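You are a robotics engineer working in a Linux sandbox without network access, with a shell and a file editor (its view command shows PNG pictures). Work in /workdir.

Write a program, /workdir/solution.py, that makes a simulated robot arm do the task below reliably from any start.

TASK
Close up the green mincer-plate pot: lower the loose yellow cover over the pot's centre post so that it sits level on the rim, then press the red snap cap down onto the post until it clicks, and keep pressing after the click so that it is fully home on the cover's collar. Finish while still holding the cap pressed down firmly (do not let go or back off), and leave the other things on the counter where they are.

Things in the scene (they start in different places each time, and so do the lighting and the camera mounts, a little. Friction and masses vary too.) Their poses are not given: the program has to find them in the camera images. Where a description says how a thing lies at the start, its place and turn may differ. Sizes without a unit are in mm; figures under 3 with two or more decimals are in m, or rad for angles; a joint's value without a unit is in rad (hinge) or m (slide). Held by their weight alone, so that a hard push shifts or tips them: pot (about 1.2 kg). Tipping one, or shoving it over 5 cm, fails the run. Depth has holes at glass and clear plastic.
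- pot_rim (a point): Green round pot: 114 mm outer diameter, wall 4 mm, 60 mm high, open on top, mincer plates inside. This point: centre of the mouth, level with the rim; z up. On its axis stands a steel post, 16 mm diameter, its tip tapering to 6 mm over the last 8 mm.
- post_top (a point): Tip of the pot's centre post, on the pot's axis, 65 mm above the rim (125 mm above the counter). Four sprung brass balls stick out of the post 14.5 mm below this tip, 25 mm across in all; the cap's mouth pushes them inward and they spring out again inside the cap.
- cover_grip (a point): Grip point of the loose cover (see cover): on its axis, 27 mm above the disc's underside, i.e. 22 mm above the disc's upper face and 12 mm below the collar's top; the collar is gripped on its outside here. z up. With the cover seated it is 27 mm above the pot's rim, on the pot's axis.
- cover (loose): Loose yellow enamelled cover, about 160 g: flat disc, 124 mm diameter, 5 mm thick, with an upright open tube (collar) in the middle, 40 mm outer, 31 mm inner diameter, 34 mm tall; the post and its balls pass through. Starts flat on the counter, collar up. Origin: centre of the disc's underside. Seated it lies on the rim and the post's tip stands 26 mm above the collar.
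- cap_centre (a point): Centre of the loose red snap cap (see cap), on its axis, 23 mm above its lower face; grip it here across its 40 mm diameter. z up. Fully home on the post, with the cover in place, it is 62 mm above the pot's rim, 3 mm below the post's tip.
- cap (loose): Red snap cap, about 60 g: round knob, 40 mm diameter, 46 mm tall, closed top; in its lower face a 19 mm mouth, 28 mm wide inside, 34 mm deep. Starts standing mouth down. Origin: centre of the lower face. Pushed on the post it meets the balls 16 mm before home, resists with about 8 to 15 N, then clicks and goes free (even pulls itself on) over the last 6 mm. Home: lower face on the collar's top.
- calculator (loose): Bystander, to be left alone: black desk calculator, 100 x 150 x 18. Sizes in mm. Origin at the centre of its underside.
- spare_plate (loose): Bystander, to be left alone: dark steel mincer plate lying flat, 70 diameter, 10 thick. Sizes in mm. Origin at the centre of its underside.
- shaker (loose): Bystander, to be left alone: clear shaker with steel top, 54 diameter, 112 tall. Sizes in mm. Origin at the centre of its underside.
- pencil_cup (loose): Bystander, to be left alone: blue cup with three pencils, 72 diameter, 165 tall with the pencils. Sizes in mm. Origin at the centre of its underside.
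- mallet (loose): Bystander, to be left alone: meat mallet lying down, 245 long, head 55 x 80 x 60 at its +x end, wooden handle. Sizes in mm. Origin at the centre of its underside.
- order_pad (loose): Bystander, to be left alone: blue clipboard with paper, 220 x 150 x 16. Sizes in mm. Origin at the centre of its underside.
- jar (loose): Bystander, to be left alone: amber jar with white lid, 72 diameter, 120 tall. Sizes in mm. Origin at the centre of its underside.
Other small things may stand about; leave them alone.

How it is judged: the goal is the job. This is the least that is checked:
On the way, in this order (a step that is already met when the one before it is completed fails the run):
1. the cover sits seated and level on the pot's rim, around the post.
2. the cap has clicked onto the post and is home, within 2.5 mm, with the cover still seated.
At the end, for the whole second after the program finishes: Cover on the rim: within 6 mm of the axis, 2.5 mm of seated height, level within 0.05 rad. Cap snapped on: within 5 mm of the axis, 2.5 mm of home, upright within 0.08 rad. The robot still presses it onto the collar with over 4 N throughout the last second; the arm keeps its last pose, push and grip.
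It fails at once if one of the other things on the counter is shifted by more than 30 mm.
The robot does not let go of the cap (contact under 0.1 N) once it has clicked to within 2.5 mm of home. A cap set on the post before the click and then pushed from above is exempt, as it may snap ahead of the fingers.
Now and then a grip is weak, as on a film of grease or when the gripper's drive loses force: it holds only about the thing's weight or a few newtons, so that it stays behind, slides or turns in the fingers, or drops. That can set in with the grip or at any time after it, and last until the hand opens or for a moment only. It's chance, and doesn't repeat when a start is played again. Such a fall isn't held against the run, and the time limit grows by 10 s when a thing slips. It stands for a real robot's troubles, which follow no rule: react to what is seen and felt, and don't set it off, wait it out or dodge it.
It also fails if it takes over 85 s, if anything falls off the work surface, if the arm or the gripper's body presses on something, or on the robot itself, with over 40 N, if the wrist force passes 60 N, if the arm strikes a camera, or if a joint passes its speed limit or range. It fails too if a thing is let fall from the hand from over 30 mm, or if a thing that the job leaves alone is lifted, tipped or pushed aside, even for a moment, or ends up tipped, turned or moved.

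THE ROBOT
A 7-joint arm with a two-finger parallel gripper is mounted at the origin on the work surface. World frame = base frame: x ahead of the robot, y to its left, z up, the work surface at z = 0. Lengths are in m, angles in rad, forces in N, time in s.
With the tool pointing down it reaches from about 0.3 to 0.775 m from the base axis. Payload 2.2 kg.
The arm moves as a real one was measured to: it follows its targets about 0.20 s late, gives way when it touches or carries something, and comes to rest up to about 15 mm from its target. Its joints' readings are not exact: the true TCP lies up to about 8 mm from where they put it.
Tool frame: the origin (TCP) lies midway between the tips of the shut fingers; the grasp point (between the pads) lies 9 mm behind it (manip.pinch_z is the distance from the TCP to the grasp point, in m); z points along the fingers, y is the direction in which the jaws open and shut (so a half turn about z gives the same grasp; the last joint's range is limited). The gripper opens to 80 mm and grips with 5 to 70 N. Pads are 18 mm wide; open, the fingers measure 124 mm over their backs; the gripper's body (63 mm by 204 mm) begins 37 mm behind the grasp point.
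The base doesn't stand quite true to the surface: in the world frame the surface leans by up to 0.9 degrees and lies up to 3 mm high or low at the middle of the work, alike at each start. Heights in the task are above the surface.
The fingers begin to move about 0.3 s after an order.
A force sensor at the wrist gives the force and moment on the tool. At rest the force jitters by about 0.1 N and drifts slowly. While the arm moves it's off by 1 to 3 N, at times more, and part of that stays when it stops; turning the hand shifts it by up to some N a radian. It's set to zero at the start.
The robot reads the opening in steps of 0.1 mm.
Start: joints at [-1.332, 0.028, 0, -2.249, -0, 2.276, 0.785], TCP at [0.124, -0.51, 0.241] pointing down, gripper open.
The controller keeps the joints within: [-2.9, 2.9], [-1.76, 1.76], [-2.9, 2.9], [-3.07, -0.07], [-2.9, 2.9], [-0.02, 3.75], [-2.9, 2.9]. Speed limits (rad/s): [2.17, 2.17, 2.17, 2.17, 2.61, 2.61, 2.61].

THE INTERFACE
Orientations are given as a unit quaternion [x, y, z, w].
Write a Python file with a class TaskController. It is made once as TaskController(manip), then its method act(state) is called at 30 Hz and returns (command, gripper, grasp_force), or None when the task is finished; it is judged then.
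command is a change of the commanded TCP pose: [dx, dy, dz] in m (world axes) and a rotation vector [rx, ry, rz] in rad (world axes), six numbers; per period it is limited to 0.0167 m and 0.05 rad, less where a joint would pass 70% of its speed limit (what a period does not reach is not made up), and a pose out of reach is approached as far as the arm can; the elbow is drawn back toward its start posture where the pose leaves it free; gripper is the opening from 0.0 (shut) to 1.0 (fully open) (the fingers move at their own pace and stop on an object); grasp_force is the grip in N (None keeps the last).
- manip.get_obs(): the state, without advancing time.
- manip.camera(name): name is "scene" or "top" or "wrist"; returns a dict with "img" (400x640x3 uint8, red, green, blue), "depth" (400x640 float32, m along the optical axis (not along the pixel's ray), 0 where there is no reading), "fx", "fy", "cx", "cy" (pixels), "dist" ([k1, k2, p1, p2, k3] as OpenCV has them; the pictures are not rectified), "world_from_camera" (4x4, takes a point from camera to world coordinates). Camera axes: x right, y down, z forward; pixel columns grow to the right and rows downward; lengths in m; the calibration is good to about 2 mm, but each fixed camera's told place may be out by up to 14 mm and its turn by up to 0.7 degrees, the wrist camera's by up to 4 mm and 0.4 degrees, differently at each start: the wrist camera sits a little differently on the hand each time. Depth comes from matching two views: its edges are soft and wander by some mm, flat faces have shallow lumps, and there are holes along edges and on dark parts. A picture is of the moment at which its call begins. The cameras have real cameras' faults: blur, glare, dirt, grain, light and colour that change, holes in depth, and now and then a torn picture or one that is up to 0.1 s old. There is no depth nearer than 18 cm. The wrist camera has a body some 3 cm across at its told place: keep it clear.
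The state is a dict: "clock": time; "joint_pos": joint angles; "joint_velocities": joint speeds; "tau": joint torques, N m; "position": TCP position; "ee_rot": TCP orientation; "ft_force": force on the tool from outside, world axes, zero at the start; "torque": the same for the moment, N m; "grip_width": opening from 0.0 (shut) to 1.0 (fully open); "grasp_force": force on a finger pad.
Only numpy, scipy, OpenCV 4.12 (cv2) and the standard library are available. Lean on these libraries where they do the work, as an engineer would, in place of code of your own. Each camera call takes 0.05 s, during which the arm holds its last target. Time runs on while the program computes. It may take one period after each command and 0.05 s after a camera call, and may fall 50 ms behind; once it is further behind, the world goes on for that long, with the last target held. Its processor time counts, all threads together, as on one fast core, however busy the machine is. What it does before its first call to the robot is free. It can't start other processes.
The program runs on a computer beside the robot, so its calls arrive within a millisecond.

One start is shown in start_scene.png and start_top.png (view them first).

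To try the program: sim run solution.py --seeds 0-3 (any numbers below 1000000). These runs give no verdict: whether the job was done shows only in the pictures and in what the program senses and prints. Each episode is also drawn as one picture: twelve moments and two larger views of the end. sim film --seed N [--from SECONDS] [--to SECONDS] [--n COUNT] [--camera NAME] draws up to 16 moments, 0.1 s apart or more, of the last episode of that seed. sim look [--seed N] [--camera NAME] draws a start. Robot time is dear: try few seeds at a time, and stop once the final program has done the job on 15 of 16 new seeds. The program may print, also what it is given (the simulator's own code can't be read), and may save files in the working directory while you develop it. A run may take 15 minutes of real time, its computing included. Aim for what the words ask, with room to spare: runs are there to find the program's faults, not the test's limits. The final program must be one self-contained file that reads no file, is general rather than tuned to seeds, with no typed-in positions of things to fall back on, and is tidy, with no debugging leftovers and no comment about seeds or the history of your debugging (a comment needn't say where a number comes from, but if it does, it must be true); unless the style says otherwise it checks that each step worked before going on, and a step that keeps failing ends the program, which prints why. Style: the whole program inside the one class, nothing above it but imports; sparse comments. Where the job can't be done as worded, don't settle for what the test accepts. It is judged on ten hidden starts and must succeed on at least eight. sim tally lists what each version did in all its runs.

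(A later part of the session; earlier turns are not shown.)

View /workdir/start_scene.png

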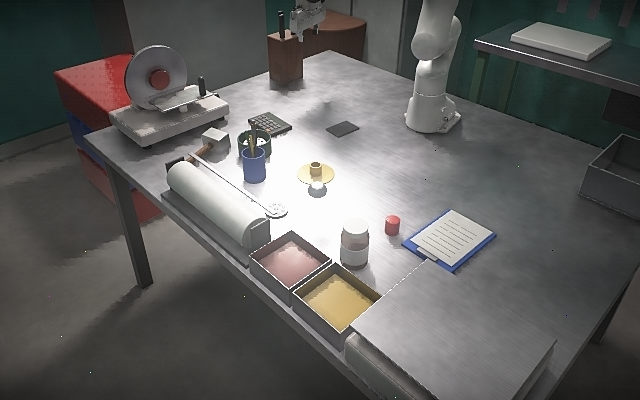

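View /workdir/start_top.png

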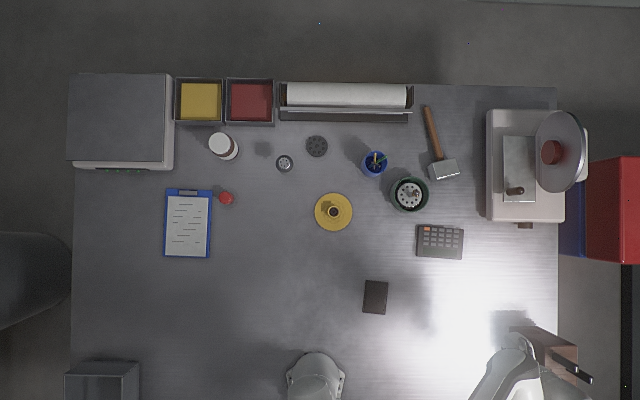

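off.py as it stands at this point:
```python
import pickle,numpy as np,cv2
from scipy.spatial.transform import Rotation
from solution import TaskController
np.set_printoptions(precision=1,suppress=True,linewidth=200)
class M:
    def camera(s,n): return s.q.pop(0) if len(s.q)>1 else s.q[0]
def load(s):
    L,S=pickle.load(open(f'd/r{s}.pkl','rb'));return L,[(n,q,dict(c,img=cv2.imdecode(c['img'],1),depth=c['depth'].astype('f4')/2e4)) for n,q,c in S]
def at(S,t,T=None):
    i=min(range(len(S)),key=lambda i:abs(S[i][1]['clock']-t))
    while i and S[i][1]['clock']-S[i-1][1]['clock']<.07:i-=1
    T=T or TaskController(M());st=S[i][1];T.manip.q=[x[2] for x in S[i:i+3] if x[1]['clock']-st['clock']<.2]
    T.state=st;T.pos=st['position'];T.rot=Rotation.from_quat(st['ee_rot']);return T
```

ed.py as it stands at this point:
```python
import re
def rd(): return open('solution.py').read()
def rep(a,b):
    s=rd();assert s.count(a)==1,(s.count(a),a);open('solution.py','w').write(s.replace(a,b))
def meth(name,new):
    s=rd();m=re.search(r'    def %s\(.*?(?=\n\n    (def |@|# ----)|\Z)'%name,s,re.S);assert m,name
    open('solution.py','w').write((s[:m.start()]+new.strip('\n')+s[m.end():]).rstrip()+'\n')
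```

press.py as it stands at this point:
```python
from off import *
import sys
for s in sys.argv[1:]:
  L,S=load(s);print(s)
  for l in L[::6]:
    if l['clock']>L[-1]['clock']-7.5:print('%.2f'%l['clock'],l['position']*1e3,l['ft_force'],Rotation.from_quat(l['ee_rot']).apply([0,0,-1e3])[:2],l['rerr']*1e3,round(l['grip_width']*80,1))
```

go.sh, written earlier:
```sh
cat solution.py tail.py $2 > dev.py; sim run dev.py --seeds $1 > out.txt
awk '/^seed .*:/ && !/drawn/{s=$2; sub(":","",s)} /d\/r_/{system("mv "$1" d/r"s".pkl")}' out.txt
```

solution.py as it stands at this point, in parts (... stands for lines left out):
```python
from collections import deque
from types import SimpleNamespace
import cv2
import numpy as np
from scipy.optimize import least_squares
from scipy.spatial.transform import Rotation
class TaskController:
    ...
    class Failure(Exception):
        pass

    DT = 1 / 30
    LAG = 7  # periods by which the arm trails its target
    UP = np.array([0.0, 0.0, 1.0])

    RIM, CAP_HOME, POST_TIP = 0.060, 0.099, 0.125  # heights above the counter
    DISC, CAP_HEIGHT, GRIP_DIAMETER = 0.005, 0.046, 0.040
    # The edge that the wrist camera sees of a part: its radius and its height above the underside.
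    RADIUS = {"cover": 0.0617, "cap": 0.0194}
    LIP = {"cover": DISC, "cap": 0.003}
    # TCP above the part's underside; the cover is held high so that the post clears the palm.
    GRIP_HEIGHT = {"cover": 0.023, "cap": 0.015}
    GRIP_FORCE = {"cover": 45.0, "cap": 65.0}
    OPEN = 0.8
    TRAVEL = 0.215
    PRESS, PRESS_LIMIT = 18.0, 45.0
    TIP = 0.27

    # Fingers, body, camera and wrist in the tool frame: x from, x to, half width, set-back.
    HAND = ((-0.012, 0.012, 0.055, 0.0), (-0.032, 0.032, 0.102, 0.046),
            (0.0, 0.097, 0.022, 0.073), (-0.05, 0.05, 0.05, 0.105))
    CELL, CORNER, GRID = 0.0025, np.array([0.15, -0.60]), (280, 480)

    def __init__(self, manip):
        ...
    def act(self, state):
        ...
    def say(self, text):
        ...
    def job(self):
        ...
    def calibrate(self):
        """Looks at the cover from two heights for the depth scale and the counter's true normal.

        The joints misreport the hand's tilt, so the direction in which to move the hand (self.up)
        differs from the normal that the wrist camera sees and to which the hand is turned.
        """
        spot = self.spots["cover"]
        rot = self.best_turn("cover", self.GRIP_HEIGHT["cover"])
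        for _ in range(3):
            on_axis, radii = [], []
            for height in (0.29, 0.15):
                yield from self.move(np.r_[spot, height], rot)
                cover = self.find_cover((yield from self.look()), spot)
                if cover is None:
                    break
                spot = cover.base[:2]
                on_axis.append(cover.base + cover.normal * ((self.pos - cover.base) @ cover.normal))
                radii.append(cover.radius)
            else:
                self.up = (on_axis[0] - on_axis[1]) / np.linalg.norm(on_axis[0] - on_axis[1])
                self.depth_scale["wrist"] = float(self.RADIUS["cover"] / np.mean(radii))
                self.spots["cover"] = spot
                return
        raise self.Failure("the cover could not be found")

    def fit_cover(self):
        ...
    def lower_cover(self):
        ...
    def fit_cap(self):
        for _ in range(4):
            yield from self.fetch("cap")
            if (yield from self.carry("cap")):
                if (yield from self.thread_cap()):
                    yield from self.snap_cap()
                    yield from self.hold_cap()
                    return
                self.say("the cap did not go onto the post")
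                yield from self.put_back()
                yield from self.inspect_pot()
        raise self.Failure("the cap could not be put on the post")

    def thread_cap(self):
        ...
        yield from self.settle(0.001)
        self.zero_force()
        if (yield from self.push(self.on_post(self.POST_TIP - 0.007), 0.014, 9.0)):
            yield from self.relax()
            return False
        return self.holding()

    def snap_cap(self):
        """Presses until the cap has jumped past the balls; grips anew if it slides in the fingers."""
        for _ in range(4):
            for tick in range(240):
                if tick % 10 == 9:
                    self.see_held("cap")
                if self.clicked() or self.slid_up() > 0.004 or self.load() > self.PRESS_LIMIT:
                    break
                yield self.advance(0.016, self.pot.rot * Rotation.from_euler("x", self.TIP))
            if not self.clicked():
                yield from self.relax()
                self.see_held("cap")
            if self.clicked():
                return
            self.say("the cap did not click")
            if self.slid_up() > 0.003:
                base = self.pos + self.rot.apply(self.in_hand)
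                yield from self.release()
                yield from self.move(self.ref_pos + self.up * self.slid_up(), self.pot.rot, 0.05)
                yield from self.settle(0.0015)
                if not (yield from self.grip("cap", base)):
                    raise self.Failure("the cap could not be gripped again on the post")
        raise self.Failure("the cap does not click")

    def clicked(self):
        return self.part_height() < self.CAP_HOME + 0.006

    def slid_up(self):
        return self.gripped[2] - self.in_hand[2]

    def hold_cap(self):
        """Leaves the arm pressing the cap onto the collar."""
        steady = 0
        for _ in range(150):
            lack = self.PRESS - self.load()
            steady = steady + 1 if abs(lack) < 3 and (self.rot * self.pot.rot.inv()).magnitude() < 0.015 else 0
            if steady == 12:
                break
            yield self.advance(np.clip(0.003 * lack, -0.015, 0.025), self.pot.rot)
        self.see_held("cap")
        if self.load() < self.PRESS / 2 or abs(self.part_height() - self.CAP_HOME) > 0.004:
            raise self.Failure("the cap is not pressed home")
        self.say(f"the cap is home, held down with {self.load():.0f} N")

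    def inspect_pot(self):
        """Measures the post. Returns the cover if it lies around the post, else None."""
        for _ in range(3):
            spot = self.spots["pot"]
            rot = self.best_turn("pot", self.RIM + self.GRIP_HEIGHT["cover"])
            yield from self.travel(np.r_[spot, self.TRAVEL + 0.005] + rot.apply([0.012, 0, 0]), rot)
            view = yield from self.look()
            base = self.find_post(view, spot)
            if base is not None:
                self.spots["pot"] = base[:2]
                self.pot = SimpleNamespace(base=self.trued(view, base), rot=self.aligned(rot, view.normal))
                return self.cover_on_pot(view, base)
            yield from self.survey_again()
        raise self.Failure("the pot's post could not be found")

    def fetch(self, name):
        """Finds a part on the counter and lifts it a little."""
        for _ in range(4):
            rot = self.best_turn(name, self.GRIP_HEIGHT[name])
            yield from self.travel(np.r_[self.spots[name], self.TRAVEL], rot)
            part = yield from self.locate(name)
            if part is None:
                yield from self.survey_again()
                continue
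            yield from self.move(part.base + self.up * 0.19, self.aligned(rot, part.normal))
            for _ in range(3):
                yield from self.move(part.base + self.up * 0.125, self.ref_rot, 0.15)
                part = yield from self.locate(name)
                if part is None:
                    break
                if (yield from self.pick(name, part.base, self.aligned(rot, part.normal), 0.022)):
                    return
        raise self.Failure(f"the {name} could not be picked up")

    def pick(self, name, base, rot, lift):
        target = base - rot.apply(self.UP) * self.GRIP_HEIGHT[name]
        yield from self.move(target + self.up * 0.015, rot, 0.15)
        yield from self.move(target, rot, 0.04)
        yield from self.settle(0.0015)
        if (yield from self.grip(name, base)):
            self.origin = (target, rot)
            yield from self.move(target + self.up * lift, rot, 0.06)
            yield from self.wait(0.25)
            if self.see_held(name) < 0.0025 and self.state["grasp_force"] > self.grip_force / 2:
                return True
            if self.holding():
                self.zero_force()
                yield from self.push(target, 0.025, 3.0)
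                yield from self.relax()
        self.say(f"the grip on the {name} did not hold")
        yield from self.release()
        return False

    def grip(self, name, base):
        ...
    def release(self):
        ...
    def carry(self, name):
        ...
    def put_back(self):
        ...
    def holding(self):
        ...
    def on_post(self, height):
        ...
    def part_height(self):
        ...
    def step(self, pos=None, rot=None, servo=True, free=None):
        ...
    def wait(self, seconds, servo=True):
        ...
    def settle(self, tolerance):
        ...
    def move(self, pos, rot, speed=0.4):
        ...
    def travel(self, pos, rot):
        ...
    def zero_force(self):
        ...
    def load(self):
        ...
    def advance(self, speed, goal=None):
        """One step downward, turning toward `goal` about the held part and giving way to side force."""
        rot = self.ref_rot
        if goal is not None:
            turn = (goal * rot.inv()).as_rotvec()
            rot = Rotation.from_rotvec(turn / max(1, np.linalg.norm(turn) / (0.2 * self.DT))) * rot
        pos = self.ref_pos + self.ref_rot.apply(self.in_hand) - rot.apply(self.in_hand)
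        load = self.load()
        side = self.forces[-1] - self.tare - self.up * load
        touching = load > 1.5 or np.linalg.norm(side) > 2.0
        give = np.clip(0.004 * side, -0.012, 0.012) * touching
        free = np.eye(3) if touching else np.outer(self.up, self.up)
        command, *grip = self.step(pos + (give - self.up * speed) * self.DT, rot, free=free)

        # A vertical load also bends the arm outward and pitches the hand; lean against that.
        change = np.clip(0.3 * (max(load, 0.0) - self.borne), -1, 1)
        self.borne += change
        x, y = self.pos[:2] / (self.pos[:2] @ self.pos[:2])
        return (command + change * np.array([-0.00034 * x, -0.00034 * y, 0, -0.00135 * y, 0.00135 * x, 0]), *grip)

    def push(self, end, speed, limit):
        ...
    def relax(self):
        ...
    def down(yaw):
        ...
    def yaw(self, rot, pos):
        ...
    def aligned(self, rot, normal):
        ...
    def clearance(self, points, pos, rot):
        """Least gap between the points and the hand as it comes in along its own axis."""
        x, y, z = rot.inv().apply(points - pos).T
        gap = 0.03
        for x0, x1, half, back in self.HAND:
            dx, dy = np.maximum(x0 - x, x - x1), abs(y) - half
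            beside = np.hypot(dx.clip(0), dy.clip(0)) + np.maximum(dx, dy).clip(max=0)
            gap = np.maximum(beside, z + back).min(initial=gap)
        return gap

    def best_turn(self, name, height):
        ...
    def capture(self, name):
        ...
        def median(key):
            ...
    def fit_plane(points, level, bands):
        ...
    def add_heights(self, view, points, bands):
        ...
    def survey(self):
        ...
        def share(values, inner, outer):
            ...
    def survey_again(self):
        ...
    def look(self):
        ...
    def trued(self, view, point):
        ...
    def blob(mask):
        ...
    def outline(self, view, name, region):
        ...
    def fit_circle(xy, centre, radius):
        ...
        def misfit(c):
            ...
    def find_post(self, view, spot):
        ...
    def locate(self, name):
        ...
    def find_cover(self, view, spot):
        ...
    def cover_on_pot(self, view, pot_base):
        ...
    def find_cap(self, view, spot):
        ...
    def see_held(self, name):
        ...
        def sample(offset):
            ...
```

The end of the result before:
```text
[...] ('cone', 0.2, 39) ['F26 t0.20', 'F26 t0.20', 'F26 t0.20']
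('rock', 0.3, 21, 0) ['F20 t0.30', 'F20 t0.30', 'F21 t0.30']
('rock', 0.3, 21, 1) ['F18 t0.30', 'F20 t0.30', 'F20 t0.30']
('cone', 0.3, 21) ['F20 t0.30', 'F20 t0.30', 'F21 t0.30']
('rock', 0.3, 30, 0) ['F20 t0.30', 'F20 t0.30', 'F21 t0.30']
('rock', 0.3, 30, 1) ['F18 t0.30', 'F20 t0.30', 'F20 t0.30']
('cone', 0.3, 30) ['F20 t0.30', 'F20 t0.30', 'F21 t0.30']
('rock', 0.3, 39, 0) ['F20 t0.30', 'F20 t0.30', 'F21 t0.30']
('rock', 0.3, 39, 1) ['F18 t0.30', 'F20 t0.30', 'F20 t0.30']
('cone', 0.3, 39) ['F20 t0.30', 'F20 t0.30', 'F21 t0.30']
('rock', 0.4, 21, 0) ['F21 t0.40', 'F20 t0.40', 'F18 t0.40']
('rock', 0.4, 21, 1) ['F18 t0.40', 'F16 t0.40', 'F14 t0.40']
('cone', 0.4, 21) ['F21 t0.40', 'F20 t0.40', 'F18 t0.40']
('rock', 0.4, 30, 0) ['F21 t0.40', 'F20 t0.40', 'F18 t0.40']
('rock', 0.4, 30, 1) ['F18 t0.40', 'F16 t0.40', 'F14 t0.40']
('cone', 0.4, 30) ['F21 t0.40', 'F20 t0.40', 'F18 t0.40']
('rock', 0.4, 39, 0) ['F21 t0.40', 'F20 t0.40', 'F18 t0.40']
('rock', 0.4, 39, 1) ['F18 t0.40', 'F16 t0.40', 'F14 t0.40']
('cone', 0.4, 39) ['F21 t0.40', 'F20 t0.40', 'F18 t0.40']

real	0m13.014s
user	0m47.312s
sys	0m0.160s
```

```bash
cd /workdir; cat > t10.py <<'E'
from off import *
I=np.full((900,1500,3),255,'u1')
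for x in range(0,1500,100):cv2.line(I,(x,0),(x,900),(220,)*3)
for y in range(0,60,10):cv2.line(I,(0,880-y*15),(1500,880-y*15),(220,)*3)
for s,t0,t1,col,b in(('click',38.7,46.3,(255,0,0),1),(2,38.7,60,(0,0,255),1),(1,39.6,52,(0,150,0),.4)):
  L,S=load(s);t=np.array([l['clock'] for l in L]);R=Rotation.from_quat([l['ee_rot'] for l in L])
  F=np.array([l['ft_force'] for l in L]);Q=np.array([l['torque'] for l in L]);z=abs(t-t0+.05)<.1
  F=F-F[z].mean(0);Q=Q-Q[z].mean(0);h=(np.array([l['position'] for l in L])+R.apply([0,0,.014]))[:,2]*1e3-b
  m=(t>t0)&(t<t1);cv2.polylines(I,[np.c_[(120-h[m])*100,880-F[m,2]*15].astype('i4')],0,col)
  M=R.inv().apply(Q-np.cross(R.apply([0,0,.233]),F));q=np.array([l['joint_pos'] for l in L])
  for f in range(0,45,5):
    k=m&(F[:,2]>f)&(F[:,2]<f+5);print(s,f,M[k].mean(0)*1e3,R[k].inv().apply(F[k]).mean(0))
cv2.imwrite('m.png',I)
E
python3 t10.py
```

View /workdir/m.png

```text
click 0 [ 87.1 -20.5   4.8] [-0.7  0.1 -2. ]
click 5 [ 21.  -37.9 -23. ] [-1.3 -0.1 -7.7]
click 10 [ 97.1 -41.9   9.2] [ -0.8  -0.2 -12.5]
click 15 [91.5 -0.7 -7.4] [ -0.9   0.7 -17.5]
click 20 [145.6 -55.9  16.9] [  0.    0.6 -22.5]
click 25 [108.5  27.4 -23.8] [  0.1   0.  -28.1]
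click 30 [ 81.9 -47.6  11.1] [  0.7   0.9 -32.1]
click 35 [71.  29.6 20.8] [  0.4   0.5 -37.3]
click 40 [ 71.8 167.2 -31.3] [ -0.    0.6 -42.5]
2 0 [-237.3  -44.7   -6.2] [-0.2 -0.5 -2.3]
2 5 [-346.8  -62.8   -6.6] [-0.1 -1.6 -7.1]
2 10 [-340.1  -34.5   -3. ] [  0.7  -2.9 -11.9]
2 15 [-335.9  -24.7  -13.7] [  0.6  -4.2 -17.1]
2 20 [-302.5  -16.7  -12.2] [  0.4  -5.6 -21.9]
2 25 [-279.6   -0.5  -16.9] [  0.3  -6.9 -26.8]
2 30 [-236.1    4.9  -17.6] [  0.5  -8.2 -31.4]
2 35 [-182.2   25.5  -26.9] [  0.4  -9.6 -36.4]
2 40 [-140.5    7.4  -34.2] [ -0.  -10.9 -41.3]
1 0 [-49.2   2.1   1.3] [-0.2 -0.2 -1.6]
1 5 [-141.     0.6    7.9] [-0.7 -1.  -7.5]
1 10 [-215.6   16.2   10.4] [ -0.1  -2.5 -11.9]
1 15 [-179.6   28.    17.2] [  0.2  -4.2 -17. ]
1 20 [-129.7   25.7   24. ] [ -0.1  -5.6 -22. ]
1 25 [-85.5  -8.8  22.4] [  0.6  -7.  -26.6]
1 30 [-39.8  39.8  26.1] [ -0.2  -8.5 -31.5]
1 35 [10.8 14.2 19.6] [  0.4 -10.  -36.3]
1 40 [ 57.4 -10.4  33.1] [  0.9 -11.2 -40.9]
```

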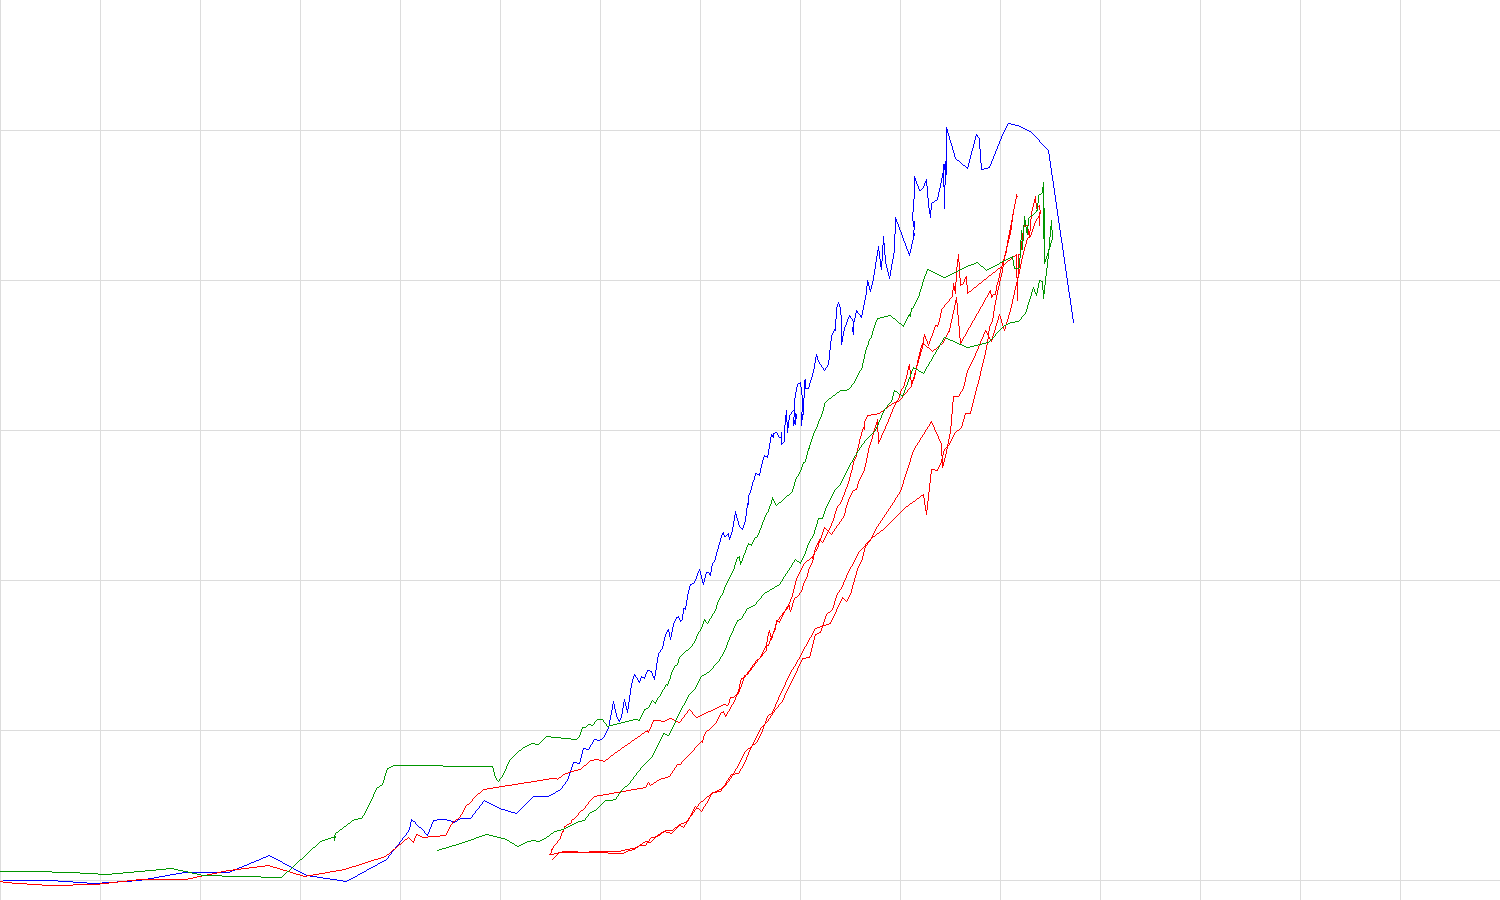

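```bash
cd /workdir 2>/dev/null; sed -i 's|(0.2 \* self.DT)|(0.35 * self.DT)|' solution.py; cat > x5.py <<'E'
def snap(s):
    t0=s.tare.copy()
    def run(n,F,tilt,k):
        goal=s.pot.rot*Rotation.from_rotvec(np.r_[tilt,0])
        for i in range(n):
            s.tare=t0-k*s.borne*np.r_[s.rot.apply(s.UP)[:2],0]
            yield s.advance(np.clip(.003*(F-s.load()),-.03,.018),goal)
            if i%12==11 or s.clicked(): s.say(f"X {F} {tilt} {k} h {_f(s.part_height())} t {_f((s.pot.rot.inv()*s.rot).as_rotvec())} F {s.forces[-1]-t0}")
            if s.clicked(): s.tare=t0;return True
    for a in [(90,30,(.38,0),1),(75,30,(-.38,0),1),(45,38,(-.38,0),1),(75,38,(.38,0),0),(120,57,(.38,0),.5)]:
        if (yield from run(*a)): return
    raise s.Failure('no')
TaskController.snap_cap=snap
E
sh go.sh 2,3 x5.py; grep -v -e locate -e settle -e 'g 45' out.txt
```

```text
seed 2: ran (49.5 s, 0.23 s of it while the program computed)
  peaks (forces smoothed over 0.04 s; joint_speed as a share of its limit): {'wrist_N': 35.75, 'joint_speed': 0.58}
  printed:
      0.0 s     .best_turn  0.030 -0.15
      6.7 s     .calibrate None [  -9.2    1.3 1000. ] {'top': 1.0, 'wrist': 0.9972671327645534}
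      6.7 s     .best_turn  0.030 0.00
      8.9 s     .find_post [520.3  45.1   0.9] 
      8.9 s     .cover_on_pot None 
      8.9 s     .best_turn  0.030 -0.15
     21.4 s     .push False h 70.7 F [ 0.4 -0.2 -0.2]
     22.2 s     .push True h 59.4 F [-0.5  0.   4.5]
     23.5 s     .best_turn  0.030 0.00
     25.6 s     .find_post [520.2  44.7   1. ] 
     25.6 s     .cover_on_pot {'base': '[515.5  47.2  61.5]', 'normal': '[-25.4  13.8 999.6]', 'radius': '61.6', 'seated': 'True', 'dbg': '[-0.4 -0.3 -0.  60.2  0.9]'} 
     25.6 s  the cover is seated
     25.6 s     .best_turn  0.030 1.75
     32.6 s     .see_held 0.0 [ 0.4 -0.1 14.1] [318.9] w 38.8 g 65 h 1.8 F [-2.   0.1  1.3]
     33.6 s     .see_held 0.0 [ 0.4 -0.1 14.1] [345.] w 38.8 g 65 h 20.1 F [-1.6  0.2  1.1]
     37.4 s     .see_held 0.5 [ 0.4 -0.1 13.6] [339.] w 38.8 g 65 h 173.7 F [-0.1  2.2  1.8]
     39.7 s     .push False h 117.9 F [-0.6 -0.4  1. ]
     40.1 s  X 30 (0.38, 0) 1 h 115.8 t [55.1 -1.2 14.4] F [-1.1 -1.2  4.1]
     40.5 s  X 30 (0.38, 0) 1 h 113.7 t [192.1   9.8  15.9] F [-1.2 -0.7  8. ]
     40.9 s  X 30 (0.38, 0) 1 h 112.4 t [324.4  12.7  14.1] F [ 0.6 -0.1 10.7]
     41.3 s  X 30 (0.38, 0) 1 h 111.7 t [365.8   1.9   7. ] F [-0.3 -3.2 15.9]
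     41.7 s  X 30 (0.38, 0) 1 h 111.3 t [378.9  -1.1   3.1] F [-0.7 -4.6 20.1]
     42.1 s  X 30 (0.38, 0) 1 h 111.0 t [380.4  -1.4   2.8] F [-0.5 -6.2 23.9]
     42.5 s  X 30 (0.38, 0) 1 h 110.5 t [381.   -2.2   2.9] F [ 0.1 -7.6 27.2]
     43.1 s  X 30 (-0.38, 0) 1 h 110.1 t [347.2  -7.2  -4.5] F [-3.4 -9.7 33.6]
     43.5 s  X 30 (-0.38, 0) 1 h 111.4 t [201.3 -11.3  -0.1] F [-0.8 -8.9 30.1]
     43.9 s  X 30 (-0.38, 0) 1 h 112.3 t [52.7 -8.1  1.9] F [ 1.3 -5.3 29. ]
     44.3 s  X 30 (-0.38, 0) 1 h 112.3 t [-90.3   0.5   2.5] F [-0.9 -1.3 27.4]
     44.7 s  X 30 (-0.38, 0) 1 h 111.4 t [-221.7   17.     1.5] F [ 2.  -0.3 27.3]
     45.1 s  X 30 (-0.38, 0) 1 h 110.4 t [-343.9    4.8    3.7] F [-0.4  2.1 29.8]
     45.6 s  X 38 (-0.38, 0) 1 h 109.9 t [-374.9   -1.6   -1.8] F [-2.2  5.5 33.6]
     46.0 s  X 38 (-0.38, 0) 1 h 104.5 t [-384.1   -9.3   -3. ] F [-4.6  5.6 58.3]
     48.0 s     .see_held 0.5 [ 0.4 -0.1 13.6] [353.7] w 38.8 g 65 h 98.8 F [-0.   0.  18.8]
     48.0 s  the cap is home, held down with 19 N
    d/r_177632581.pkl
seed 3: ran (51.38 s, 0.21 s of it while the program computed)
  peaks (forces smoothed over 0.04 s; joint_speed as a share of its limit): {'wrist_N': 37.88, 'joint_speed': 0.29}
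  printed:
      0.0 s     .best_turn  0.030 0.00
      4.5 s     .calibrate None [-13.3   7.  999.9] {'top': 1.0, 'wrist': 1.0030386422243132}
      4.5 s     .best_turn  0.030 0.40
      8.6 s     .find_post [429.5 317.4   0.4] 
      8.6 s     .cover_on_pot None 
      8.6 s     .best_turn  0.030 0.00
     24.3 s     .push False h 71.0 F [ 0.   0.4 -0.4]
     24.8 s     .push True h 59.8 F [-1.  -0.4  4.9]
     25.9 s     .best_turn  0.030 0.40
     28.0 s     .find_post [429.8 317.3   0.4] 
     28.0 s     .cover_on_pot {'base': '[427.5 313.7  60.9]', 'normal': '[-21.5  -0.4 999.8]', 'radius': '61.7', 'seated': 'True', 'dbg': '[ 0.3 -2.5  0.  60.3  0.3]'} 
     28.0 s  the cover is seated
     28.0 s     .best_turn  0.030 0.00
     34.9 s     .see_held 0.0 [-0.7 -0.  13.9] [347.4] w 38.3 g 65 h -0.9 F [0.5 1.5 2. ]
     35.9 s     .see_held 0.0 [-0.7 -0.  13.9] [359.4] w 38.3 g 65 h 17.2 F [0.4 2.3 1.2]
     39.3 s     .see_held 0.0 [-0.7 -0.  13.9] [438.] w 38.3 g 65 h 172.0 F [-0.2  0.1  0.6]
     41.3 s     .push False h 117.8 F [-0.9 -0.7  1.5]
     41.7 s  X 30 (0.38, 0) 1 h 114.9 t [52.9  9.9 -4.9] F [-1.4 -1.   3.9]
     42.1 s  X 30 (0.38, 0) 1 h 113.4 t [185.5  10.1  -1.6] F [0.3 0.9 7.8]
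     42.5 s  X 30 (0.38, 0) 1 h 111.8 t [325.6   3.2   0.1] F [-0.1 -1.2 12.3]
     42.9 s  X 30 (0.38, 0) 1 h 111.1 t [369.5  -1.4   1.2] F [ 2.3 -1.9 15.9]
     43.3 s  X 30 (0.38, 0) 1 h 110.8 t [378.9   0.9   3.1] F [ 3.4 -2.9 19.8]
     43.7 s  X 30 (0.38, 0) 1 h 110.5 t [380.1   0.8   3.5] F [ 4.4 -3.5 23.8]
     44.1 s  X 30 (0.38, 0) 1 h 110.3 t [380.6   0.5   3.5] F [ 5.4 -3.8 26.9]
     44.7 s  X 30 (-0.38, 0) 1 h 109.7 t [355.    1.2  -2.7] F [ 5.3 -8.3 32.3]
     45.1 s  X 30 (-0.38, 0) 1 h 111.0 t [204.9   0.1  -3. ] F [ 6.3 -5.9 29.8]
     45.5 s  X 30 (-0.38, 0) 1 h 112.0 t [53.8 -1.1 -2.5] F [ 3.9 -3.1 29.3]
     45.9 s  X 30 (-0.38, 0) 1 h 112.0 t [-92.   -2.8  -1.7] F [ 0.5 -1.4 30.2]
     46.3 s  X 30 (-0.38, 0) 1 h 111.6 t [-234.7   -1.5   -0.9] F [-1.5  2.3 27. ]
     46.7 s  X 30 (-0.38, 0) 1 h 110.5 t [-353.6    6.6    1.8] F [-5.7  2.  32.9]
     47.2 s  X 38 (-0.38, 0) 1 h 109.9 t [-371.8    7.4   -2.6] F [-6.   3.9 31.3]
     47.6 s  X 38 (-0.38, 0) 1 h 109.2 t [-373.8    6.1   -3.1] F [-9.1  5.1 35.3]
     47.9 s  X 38 (-0.38, 0) 1 h 104.4 t [-375.3   -2.5   -1.9] F [-9.   3.6 53.9]
     49.9 s     .see_held 0.0 [-0.7 -0.  13.9] [448.4] w 38.3 g 65 h 98.8 F [-0.5  0.1 18.6]
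     49.9 s  the cap is home, held down with 19 N
    d/r_189936234.pkl
seed 2 drawn, picture: /workdir/pics/film_27_2.png
seed 3 drawn, picture: /workdir/pics/film_27_3.png
2 run
```

```bash
cd /workdir; cat > p5.py <<'E'
from ed import *
rep("    PRESS, PRESS_LIMIT = 18.0, 45.0\n    TIP = 0.27\n","    PRESS = 18.0\n    TIP = 0.42\n")
rep("                    yield from self.hold_cap()\n","")
meth('snap_cap','''
    def snap_cap(self):
        """Snaps the cap on and leaves the arm pressing it onto the collar."""
        for limit in (44.0, 48.0, 50.0, 50.0):
            yield from self.press_tipped(limit)
            self.see_held("cap")
            yield from self.press_upright(3.0 if self.slipping() else self.PRESS)
            if self.clicked() and self.load() < self.PRESS / 2:
                yield from self.press_upright(self.PRESS)
            if self.clicked():
                if self.load() < self.PRESS / 2:
                    raise self.Failure("the cap is on, but cannot be held down")
                self.say(f"the cap is home, held down with {self.load():.0f} N")
                return
            self.say("the cap did not click")
            if self.slipping():
                yield from self.regrip_cap()
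        raise self.Failure("the cap does not click")

    def press_tipped(self, limit):
        """Presses until something gives.

        Pushed straight, the cap needs nearly all the force the wrist may bear. Tipped, its mouth
        takes the balls in turn and it has less far to jump onto the collar.
        """
        tipped = self.pot.rot * Rotation.from_euler("x", self.pot.tip)
        heights = deque(maxlen=4)
        for _ in range(240):
            heights.append(self.part_height())
            gave = self.borne > 8 and heights[0] - heights[-1] > 0.0018
            if gave or self.clicked() or self.slipping() or self.load() > limit:
                break
            yield self.advance(0.018, tipped)

    def press_upright(self, force):
        heights = deque(maxlen=10)
        for _ in range(150):
            lack = force - self.load()
            heights.append(self.part_height())
            if abs(lack) > 2 or (self.rot * self.pot.rot.inv()).magnitude() > 0.015:
                heights.clear()
            elif len(heights) == heights.maxlen and np.ptp(heights) < 0.0004:
                break
            yield self.advance(np.clip(0.003 * lack, -0.04, 0.025), self.pot.rot)
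        self.see_held("cap")

    def regrip_cap(self):
        self.say("the grip on the cap is weak, gripping it anew")
        yield from self.relax()
        base = self.pos + self.rot.apply(self.in_hand) + self.up * (self.CAP_ON_BALLS - self.part_height())
        yield from self.release()
        self.in_hand = np.r_[self.in_hand[:2], self.GRIP_HEIGHT["cap"]]
        yield from self.move(base - self.pot.rot.apply(self.in_hand), self.pot.rot, 0.05)
        yield from self.settle(0.0015)
        if not (yield from self.grip("cap", base)):
            raise self.Failure("the cap could not be gripped again on the post")
''')
rep("RIM, CAP_HOME, POST_TIP = 0.060, 0.099, 0.125","RIM, CAP_HOME, CAP_ON_BALLS, POST_TIP = 0.060, 0.099, 0.115, 0.125")
rep("self.CAP_HOME + 0.006","self.CAP_HOME + 0.005")
meth('slid_up','''
    def slipping(self):
        return self.gripped[2] - self.in_hand[2] > 0.005 or self.state["grasp_force"] < self.grip_force / 2
''')
meth('hold_cap','@@')
rep("\n\n@@","")
rep(''' < 0.0025 and self.state["grasp_force"] > self.grip_force / 2:''',''' < 0.003 and not self.slipping():''')
rep("np.clip(0.004 * side, -0.012, 0.012)","np.clip(0.004 * (side - side.clip(-0.5, 0.5)), -0.012, 0.012)")
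rep("        gap = 0.03\n","        gap = 0.025\n")
meth('best_turn','''
    def best_turn(self, name):
        """The downward hand orientation with room around a thing, and the side to which it can tip."""
        spot = self.mapped[name]
        distance = np.linalg.norm(self.obstacles[:, :2] - spot, axis=1)
        points = self.obstacles[(distance > (0.032 if name == "cap" else 0.06)) & (distance < 0.18)]
        height = self.RIM + self.GRIP_HEIGHT["cover"] if name == "pot" else self.GRIP_HEIGHT[name]
        options = []
        for turn in np.arange(-1.6, 3.1, 0.05):
            rot = self.down(np.arctan2(spot[1], spot[0]) + turn)
            upright = self.clearance(points, np.r_[spot, height], rot)
            for tip in (self.TIP, -self.TIP) if name == "pot" else (0,):
                gap = upright
                if tip:
                    tipped = rot * Rotation.from_euler("x", tip)
                    tcp, wrist = np.r_[spot, self.CAP_HOME] - tipped.apply([[0, 0, 0.015], [0, 0, 0.23]])
                    within_reach = 0.2 - abs(np.linalg.norm(wrist[:2]) - 0.55)
                    gap = min(gap, self.clearance(points, tcp, tipped), within_reach)
                options.append((gap - 0.003 * abs(turn), rot, tip, gap, turn))
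        self.gap = max(options, key=lambda option: option[0])[3:]
        return max(options, key=lambda option: option[0])[1:3]
''')
rep('rot = self.best_turn("cover", self.GRIP_HEIGHT["cover"])','rot, _ = self.best_turn("cover")')
rep('rot = self.best_turn("pot", self.RIM + self.GRIP_HEIGHT["cover"])','rot, tip = self.best_turn("pot")')
rep('rot = self.best_turn(name, self.GRIP_HEIGHT[name])','rot, _ = self.best_turn(name)')
rep("rot=self.aligned(rot, view.normal))","rot=self.aligned(rot, view.normal), tip=tip)")
E
python3 p5.py; cat >> tail.py <<'E'
for n in('press_tipped','press_upright'):_w(n,lambda s:f"h {_f(s.part_height())} borne {s.borne:.0f} F {s.forces[-1]-s.tare}")
E
sh go.sh 4-7;  grep -v -e locate -e settle -e 'g 45' -e 'pot None' -e find_post out.txt | sed "s/'base.*'seated/seated/"
```

```text
seed 4: ran (49.91 s, 0.16 s of it while the program computed)
  peaks (forces smoothed over 0.04 s; joint_speed as a share of its limit): {'wrist_N': 43.92, 'joint_speed': 0.37}
  printed:
      0.0 s     .best_turn (Rotation.from_matrix(array([[ 0.9,  0.5,  0. ],
                                [ 0.5, -0.9, -0. ],
                                [ 0. ,  0. , -1. ]])), 0) 0.025 0.00
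      6.4 s     .calibrate None [  -9.1    2.4 1000. ] {'top': 1.0, 'wrist': 1.0030057989888608}
      6.4 s     .best_turn (Rotation.from_matrix(array([[ 0.9,  0.4,  0. ],
                                [ 0.4, -0.9, -0. ],
                                [ 0. ,  0. , -1. ]])), -0.42) 0.025 0.35
      9.1 s     .best_turn (Rotation.from_matrix(array([[ 0.9,  0.5,  0. ],
                                [ 0.5, -0.9, -0. ],
                                [ 0. ,  0. , -1. ]])), 0) 0.025 0.00
     22.4 s     .push False h 70.6 F [ 0.7  1.1 -0.2]
     23.2 s     .push True h 60.6 F [0.7 0.4 4.6]
     24.7 s     .best_turn (Rotation.from_matrix(array([[ 0.9,  0.4,  0. ],
                                [ 0.4, -0.9, -0. ],
                                [ 0. ,  0. , -1. ]])), -0.42) 0.025 0.35
     26.9 s     .cover_on_pot {seated': 'True', 'dbg': '[-0.  -0.5  0.  60.5  0.5]'} 
     26.9 s  the cover is seated
     26.9 s     .best_turn (Rotation.from_matrix(array([[ 0.8, -0.6, -0. ],
                                [-0.6, -0.8, -0. ],
                                [ 0. ,  0. , -1. ]])), 0) 0.025 -0.20
     33.7 s     .see_held 0.0 [-0.2 -0.4 14.3] [257.8] w 38.8 g 65 h 1.3 F [-2.5 -0.3  2.1]
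     34.7 s     .see_held 0.0 [-0.2 -0.4 14.3] [257.8] w 38.8 g 65 h 19.2 F [-2.3 -0.5  1.3]
     37.9 s     .see_held 0.0 [-0.2 -0.4 14.3] [330.] w 38.8 g 65 h 170.4 F [-0.2 -0.4  0.9]
     41.5 s     .push False h 117.9 F [ 0.3 -0.5 -0. ]
     46.5 s     .press_tipped None h 109.3 borne 42 F [-3.6  0.8 44.4]
     46.5 s     .see_held 0.0 [-0.2 -0.4 14.3] [313.2] w 38.8 g 65 h 109.3 F [-3.6  0.8 44.4]
     48.5 s     .see_held 0.0 [-0.2 -0.4 14.3] [329.4] w 38.8 g 65 h 98.9 F [ 0.3 -0.8 18.9]
     48.5 s     .press_upright None h 98.9 borne 19 F [ 0.3 -0.8 18.9]
     48.5 s  the cap is home, held down with 19 N
    d/r_328346560.pkl
seed 5: ran (47.99 s, 0.17 s of it while the program computed)
  peaks (forces smoothed over 0.04 s; joint_speed as a share of its limit): {'wrist_N': 43.07, 'joint_speed': 0.62}
  printed:
      0.0 s     .best_turn (Rotation.from_matrix(array([[ 1. , -0.1, -0. ],
                                [-0.1, -1. , -0. ],
                                [ 0. ,  0. , -1. ]])), 0) 0.025 0.00
      5.9 s     .calibrate None [-11.1   5.8 999.9] {'top': 1.0, 'wrist': 1.000400355445321}
      5.9 s     .best_turn (Rotation.from_matrix(array([[ 1. , -0.2, -0. ],
                                [-0.2, -1. , -0. ],
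                                [-0. ,  0. , -1. ]])), 0.42) 0.025 0.00
      8.2 s     .best_turn (Rotation.from_matrix(array([[ 1. , -0.1, -0. ],
                                [-0.1, -1. , -0. ],
                                [ 0. ,  0. , -1. ]])), 0) 0.025 0.00
     20.9 s     .push False h 71.0 F [ 0.6 -0.1  0.6]
     21.5 s     .push True h 59.6 F [-0.5 -0.1  4.4]
     22.7 s     .best_turn (Rotation.from_matrix(array([[ 1. , -0.2, -0. ],
                                [-0.2, -1. , -0. ],
                                [-0. ,  0. , -1. ]])), 0.42) 0.025 0.00
     24.8 s     .cover_on_pot {seated': 'True', 'dbg': '[-0.9 -1.  -0.  60.3  1.2]'} 
     24.8 s  the cover is seated
     24.8 s     .best_turn (Rotation.from_matrix(array([[ 1.,  0.,  0.],
                                [ 0., -1., -0.],
                                [ 0.,  0., -1.]])), 0) 0.025 -0.35
     31.4 s     .see_held 0.0 [-1.2  0.5 14. ] [178.] w 38.5 g 65 h 0.2 F [ 0.1 -0.6  2.1]
     32.5 s     .see_held 0.6 [-0.8  0.5 13.5] [260.] w 38.5 g 65 h 19.4 F [ 0.3 -0.1  1.7]
     35.8 s     .see_held 0.6 [-0.8  0.5 13.5] [341.8] w 38.5 g 65 h 173.4 F [-0.9  0.3  0.8]
     39.4 s     .push False h 117.7 F [0.1 0.3 0.2]
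     43.4 s     .press_tipped None h 106.1 borne 39 F [ 6.5  2.9 18.4]
     43.4 s     .see_held 1.1 [-0.8  0.5 13. ] [317.9] w 38.5 g 65 h 106.6 F [ 6.5  2.9 18.4]
     46.5 s     .see_held 1.1 [-0.8  0.5 13. ] [303.2] w 38.5 g 65 h 99.7 F [ 0.4  0.4 17.1]
     46.5 s     .press_upright None h 99.7 borne 17 F [ 0.4  0.4 17.1]
     46.5 s  the cap is home, held down with 17 N
    d/r_324521899.pkl
seed 6: stopped at 48.22 s: the arm or the gripper's body pressed on something with over 40 N (gripper body/arm wrist3 on pencil_cup_c2) (48.22 s, 0.17 s of it while the program computed)
  peaks (forces smoothed over 0.04 s; joint_speed as a share of its limit): {'wrist_N': 40.08, 'joint_speed': 0.29}
  printed:
      0.0 s     .best_turn (Rotation.from_matrix(array([[ 0.9, -0.4, -0. ],
                                [-0.4, -0.9, -0. ],
                                [-0. ,  0. , -1. ]])), 0) 0.025 -0.30
      5.9 s     .calibrate None [-12.7   6.  999.9] {'top': 1.0, 'wrist': 1.006353504977813}
      5.9 s     .best_turn (Rotation.from_matrix(array([[ 0.9, -0.5, -0. ],
                                [-0.5, -0.9, -0. ],
                                [ 0. ,  0. , -1. ]])), 0.42) 0.025 0.00
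      8.1 s     .best_turn (Rotation.from_matrix(array([[ 0.9, -0.4, -0. ],
                                [-0.4, -0.9, -0. ],
                                [-0. ,  0. , -1. ]])), 0) 0.025 -0.30
     20.9 s     .push False h 71.9 F [-0.4 -0.4  0.9]
     21.6 s     .push True h 60.5 F [-0.5  0.2  4.2]
     22.7 s     .best_turn (Rotation.from_matrix(array([[ 0.9, -0.5, -0. ],
                                [-0.5, -0.9, -0. ],
                                [ 0. ,  0. , -1. ]])), 0.42) 0.025 0.00
     24.7 s     .cover_on_pot {seated': 'True', 'dbg': '[-0.4 -0.3 -0.  60.5  0.4]'} 
     24.7 s  the cover is seated
     24.7 s     .best_turn (Rotation.from_matrix(array([[ 1. ,  0.2,  0. ],
                                [ 0.2, -1. , -0. ],
                                [ 0. ,  0. , -1. ]])), 0) 0.005 0.00
     31.7 s     .see_held 0.0 [-1.5  1.  14.1] [210.2] w 38.4 g 65 h -0.1 F [-2.3 -1.9  2.4]
     32.7 s     .see_held 0.0 [-1.5  1.  14.1] [204.2] w 38.8 g 2 h 18.5 F [-1.5 -1.8  0.2]
     34.2 s     .push False h 0.8 F [-0.3 -0.9  0. ]
     34.2 s  the grip on the cap did not hold
     39.5 s     .see_held 0.0 [-1.8  0.9 14.3] [183.7] w 38.3 g 66 h -0.1 F [-0.5 -0.2  0.5]
     40.5 s     .see_held 0.0 [-1.8  0.9 14.3] [196.6] w 38.7 g 8 h 17.8 F [-0.1 -0.8  0.2]
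     42.0 s     .push False h -0.0 F [-0.1 -0.2  0.2]
     42.0 s  the grip on the cap did not hold
seed 7: ran (54.72 s, 0.17 s of it while the program computed)
  peaks (forces smoothed over 0.04 s; joint_speed as a share of its limit): {'wrist_N': 45.51, 'joint_speed': 0.34}
  printed:
      0.0 s     .best_turn (Rotation.from_matrix(array([[ 1. , -0.1, -0. ],
                                [-0.1, -1. , -0. ],
                                [ 0. ,  0. , -1. ]])), 0) 0.025 -0.45
      7.0 s     .calibrate None [-11.1   3.5 999.9] {'top': 1.0, 'wrist': 1.0058422487418988}
      7.0 s     .best_turn (Rotation.from_matrix(array([[ 0.9, -0.3, -0. ],
                                [-0.3, -0.9, -0. ],
                                [ 0. ,  0. , -1. ]])), 0.42) 0.025 0.00
     10.0 s     .best_turn (Rotation.from_matrix(array([[ 1. , -0.1, -0. ],
                                [-0.1, -1. , -0. ],
                                [ 0. ,  0. , -1. ]])), 0) 0.025 -0.45
     24.2 s     .push False h 70.9 F [ 0.7 -0.3  0.6]
     24.9 s     .push True h 60.4 F [-0.7  0.   4.5]
     26.1 s     .best_turn (Rotation.from_matrix(array([[ 0.9, -0.3, -0. ],
                                [-0.3, -0.9, -0. ],
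                                [ 0. ,  0. , -1. ]])), 0.42) 0.025 0.00
     28.1 s     .cover_on_pot {seated': 'True', 'dbg': '[-0.7  0.1 -0.  60.6  0.4]'} 
     28.1 s  the cover is seated
     28.1 s     .best_turn (Rotation.from_matrix(array([[ 0.9, -0.4, -0. ],
                                [-0.4, -0.9, -0. ],
                                [ 0. ,  0. , -1. ]])), 0) 0.025 -0.45
     34.4 s     .see_held 0.0 [-0.7 -1.6 14.1] [456.3] w 38.7 g 65 h -0.2 F [ 0.2 -0.2  1.6]
     35.4 s     .see_held 0.0 [-0.7 -1.6 14.1] [450.6] w 38.7 g 65 h 17.5 F [ 0.8 -0.2  1.4]
     38.1 s     .see_held 0.0 [-0.7 -1.6 14.1] [426.4] w 38.7 g 65 h 171.0 F [0.2 0.8 1. ]
     41.8 s     .push False h 117.5 F [ 0.3  0.  -0.4]
     46.1 s     .press_tipped None h 109.6 borne 43 F [-3.  -0.2 44.1]
     46.1 s     .see_held 0.5 [-0.7 -1.6 13.6] [355.5] w 38.7 g 65 h 110.0 F [-3.  -0.2 44.1]
     48.4 s     .see_held 0.0 [-0.7 -1.6 14.1] [386.8] w 38.7 g 65 h 113.4 F [ 0.2  1.7 19.1]
     48.4 s     .press_upright None h 113.4 borne 19 F [ 0.2  1.7 19.1]
     48.4 s  the cap did not click
     51.2 s     .press_tipped None h 107.1 borne 40 F [ 4.1  0.3 30.6]
     51.2 s     .see_held 0.6 [-0.3 -1.6 13.6] [357.6] w 38.7 g 65 h 107.6 F [ 4.1  0.3 30.6]
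     53.3 s     .see_held 1.1 [-0.3 -1.6 13.1] [398.5] w 38.7 g 65 h 100.2 F [-0.   1.3 18. ]
     53.3 s     .press_upright None h 100.2 borne 18 F [-0.   1.3 18. ]
     53.3 s  the cap is home, held down with 18 N
    d/r_338117738.pkl
seed 4 drawn, picture: /workdir/pics/film_31_4.png
seed 5 drawn, picture: /workdir/pics/film_31_5.png
seed 6 drawn, picture: /workdir/pics/film_31_6.png
seed 7 drawn, picture: /workdir/pics/film_31_7.png
4 run
```

```bash
cd /workdir; awk '/^seed 6:/,/^seed 7:/' out.txt | grep -e locate -e settle; sim film --seed 6 --from 29 --to 48.2 --n 12 --camera wrist; sim film --seed 6 --from 48.1 --to 48.2 --n 1 --camera scene; grep 'g [0-9]\{1,2\} ' out.txt | grep -v -e 'g 45' -e 'g 6[456]'; python3 press.py 4 | head -30
```

View /workdir/pics/film_31_6.png

```text
      9.9 s     .locate {'base': '[642.4 -98.3   5.3]', 'normal': '[-24.6  13.2 999.6]', 'radius': '61.7'} 
     11.6 s     .locate {'base': '[642.3 -97.7   5.7]', 'normal': '[-24.6  11.9 999.6]', 'radius': '61.6'} 
     13.5 s     .settle None [ 0.2 -0.3  0.7] [-2.6  0.5  1.3]
     19.3 s     .settle None [-1.   0.8  0. ] [ 1.4 -3.2 -0.2]
     27.3 s     .locate {'base': '[665.4 141.5   4.1]', 'normal': '[-25.1   7.9 999.7]', 'dbg': '[46.5 19.1]'} 
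     29.0 s     .locate {'base': '[664.9 141.8   4.5]', 'normal': '[-24.5   5.4 999.7]', 'dbg': '[46.4 19.5]'} 
     30.9 s     .settle None [0.4 0.2 0.4] [ 0.4  0.7 -0. ]
     36.8 s     .locate {'base': '[657.7 138.5   4.4]', 'normal': '[-24.2   5.9 999.7]', 'dbg': '[46.5 19.6]'} 
     38.7 s     .settle None [-0.7 -0.3  0.5] [ 2.3  1.3 -0.6]
     44.6 s     .locate {'base': '[651.6 135.6   4.4]', 'normal': '[-23.8   6.1 999.7]', 'dbg': '[46.4 19.5]'} 
     47.9 s     .settle None [ 7.7  1.5 28.3] [  0.9 -15.9   6. ]
picture: /workdir/pics/part_3_6.png
picture: /workdir/pics/part_4_6.png
     32.7 s     .see_held 0.0 [-1.5  1.  14.1] [204.2] w 38.8 g 2 h 18.5 F [-1.5 -1.8  0.2]
     40.5 s     .see_held 0.0 [-1.8  0.9 14.3] [196.6] w 38.7 g 8 h 17.8 F [-0.1 -0.8  0.2]
4
41.01 [677.9   9.5 137.9] [ 4.3 -0.3 -0.4] [-23.   12.7] [-0.2  0.2  0.1] 38.8
41.21 [677.3   9.5 134.8] [ 3.9 -0.7 -0.9] [-22.7  12.4] [0.  0.4 0.1] 38.8
41.41 [677.    9.5 132. ] [ 4.5 -0.6 -0.3] [-22.9  12.3] [0.2 0.3 0.1] 38.8
41.61 [677.2   9.4 129.4] [3.6 0.1 1.4] [-24.4  13.3] [53.6 19.6  1.4] 38.8
41.81 [677.9  10.  128.9] [ 0.8 -0.2  6.7] [-34.7  38.4] [93.3 35.3 12.5] 38.8
42.01 [676.8  12.2 127.8] [ 1.5 -0.5  8.9] [-54.1 100.9] [95.2 42.4 17.8] 38.8
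42.21 [675.8  13.7 127.1] [ 2.3 -1.2  9.8] [-81.1 170.9] [89.5 41.1 17.2] 38.8
42.41 [675.   14.9 126.4] [ 2.8  0.3 10.7] [-108.6  238.7] [85.1 38.4 15.5] 38.8
42.61 [674.1  15.9 125.8] [ 5.7 -1.1  8.9] [-136.5  303.1] [82.9 34.5 14.3] 38.8
42.81 [673.7  16.8 124.9] [ 5.8 -1.  11.2] [-163.4  361.6] [31.2  9.2 12.1] 38.8
43.01 [673.7  17.  124.5] [ 4.   0.3 12.7] [-169.7  382.3] [9.3 0.7 7.8] 38.8
43.21 [673.7  17.1 124.3] [ 3.3  0.5 14.5] [-170.8  386.7] [ 4.9 -1.6  5.2] 38.8
43.41 [673.6  17.1 124.1] [ 4.1  0.5 16.1] [-171.2  389.5] [ 2.2 -3.1  2.9] 38.8
43.61 [673.6  17.1 124. ] [ 4.1  0.6 18. ] [-171.3  391. ] [ 0.7 -3.6  2.1] 38.8
43.81 [673.6  17.1 123.8] [ 4.5  0.6 19.6] [-171.2  391.7] [-0.1 -3.3  2.3] 38.8
44.01 [673.5  17.1 123.7] [ 4.4  0.5 21.5] [-171.1  392.1] [-0.6 -3.2  2.5] 38.8
44.21 [673.5  17.1 123.6] [ 4.2  0.5 23.2] [-171.   392.4] [-0.9 -3.1  2.6] 38.8
44.41 [673.4  17.  123.3] [ 4.3  0.6 24.8] [-170.7  392.8] [-1.4 -2.7  2.5] 38.8
44.61 [673.4  16.9 123.1] [ 5.9 -0.1 25. ] [-170.4  393.1] [-1.7 -2.3  2.5] 38.8
44.81 [673.5  16.9 122.9] [ 3.4  0.7 28.3] [-170.3  393.4] [-2.1 -2.2  2.6] 38.8
45.01 [673.6  16.8 122.6] [ 1.9  1.2 30.5] [-170.3  393.7] [-2.4 -2.2  2.7] 38.8
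45.21 [673.6  16.8 122.4] [ 2.5  0.5 31.5] [-170.1  394. ] [-2.8 -1.9  2.8] 38.8
45.41 [673.6  16.8 122.4] [ 1.1  0.5 35.3] [-170.   394.2] [-3.  -1.7  2.8] 38.8
45.61 [673.6  16.5 122. ] [ 3.6  0.4 34. ] [-169.4  394.8] [-3.6 -1.3  2.6] 38.8
45.81 [673.7  16.6 121.8] [ 3.1  0.2 36.4] [-169.4  395.1] [-4.  -1.2  2.7] 38.8
46.01 [673.7  16.5 121.6] [ 3.  -0.5 37. ] [-169.2  395.4] [-4.3 -1.   2.7] 38.8
46.21 [673.7  16.5 121.4] [ 2.2  0.7 40.1] [-169.1  395.5] [-4.4 -0.8  2.7] 38.8
46.41 [673.6  16.4 121.2] [ 1.6 -0.3 41.7] [-168.8  395.8] [-4.7 -0.5  2.7] 38.8
46.76 [673.5  16.1 120.7] [ 4.5  0.  41.1] [-167.9  396.4] [-48.9 -16.5   1.6] 38.8
```

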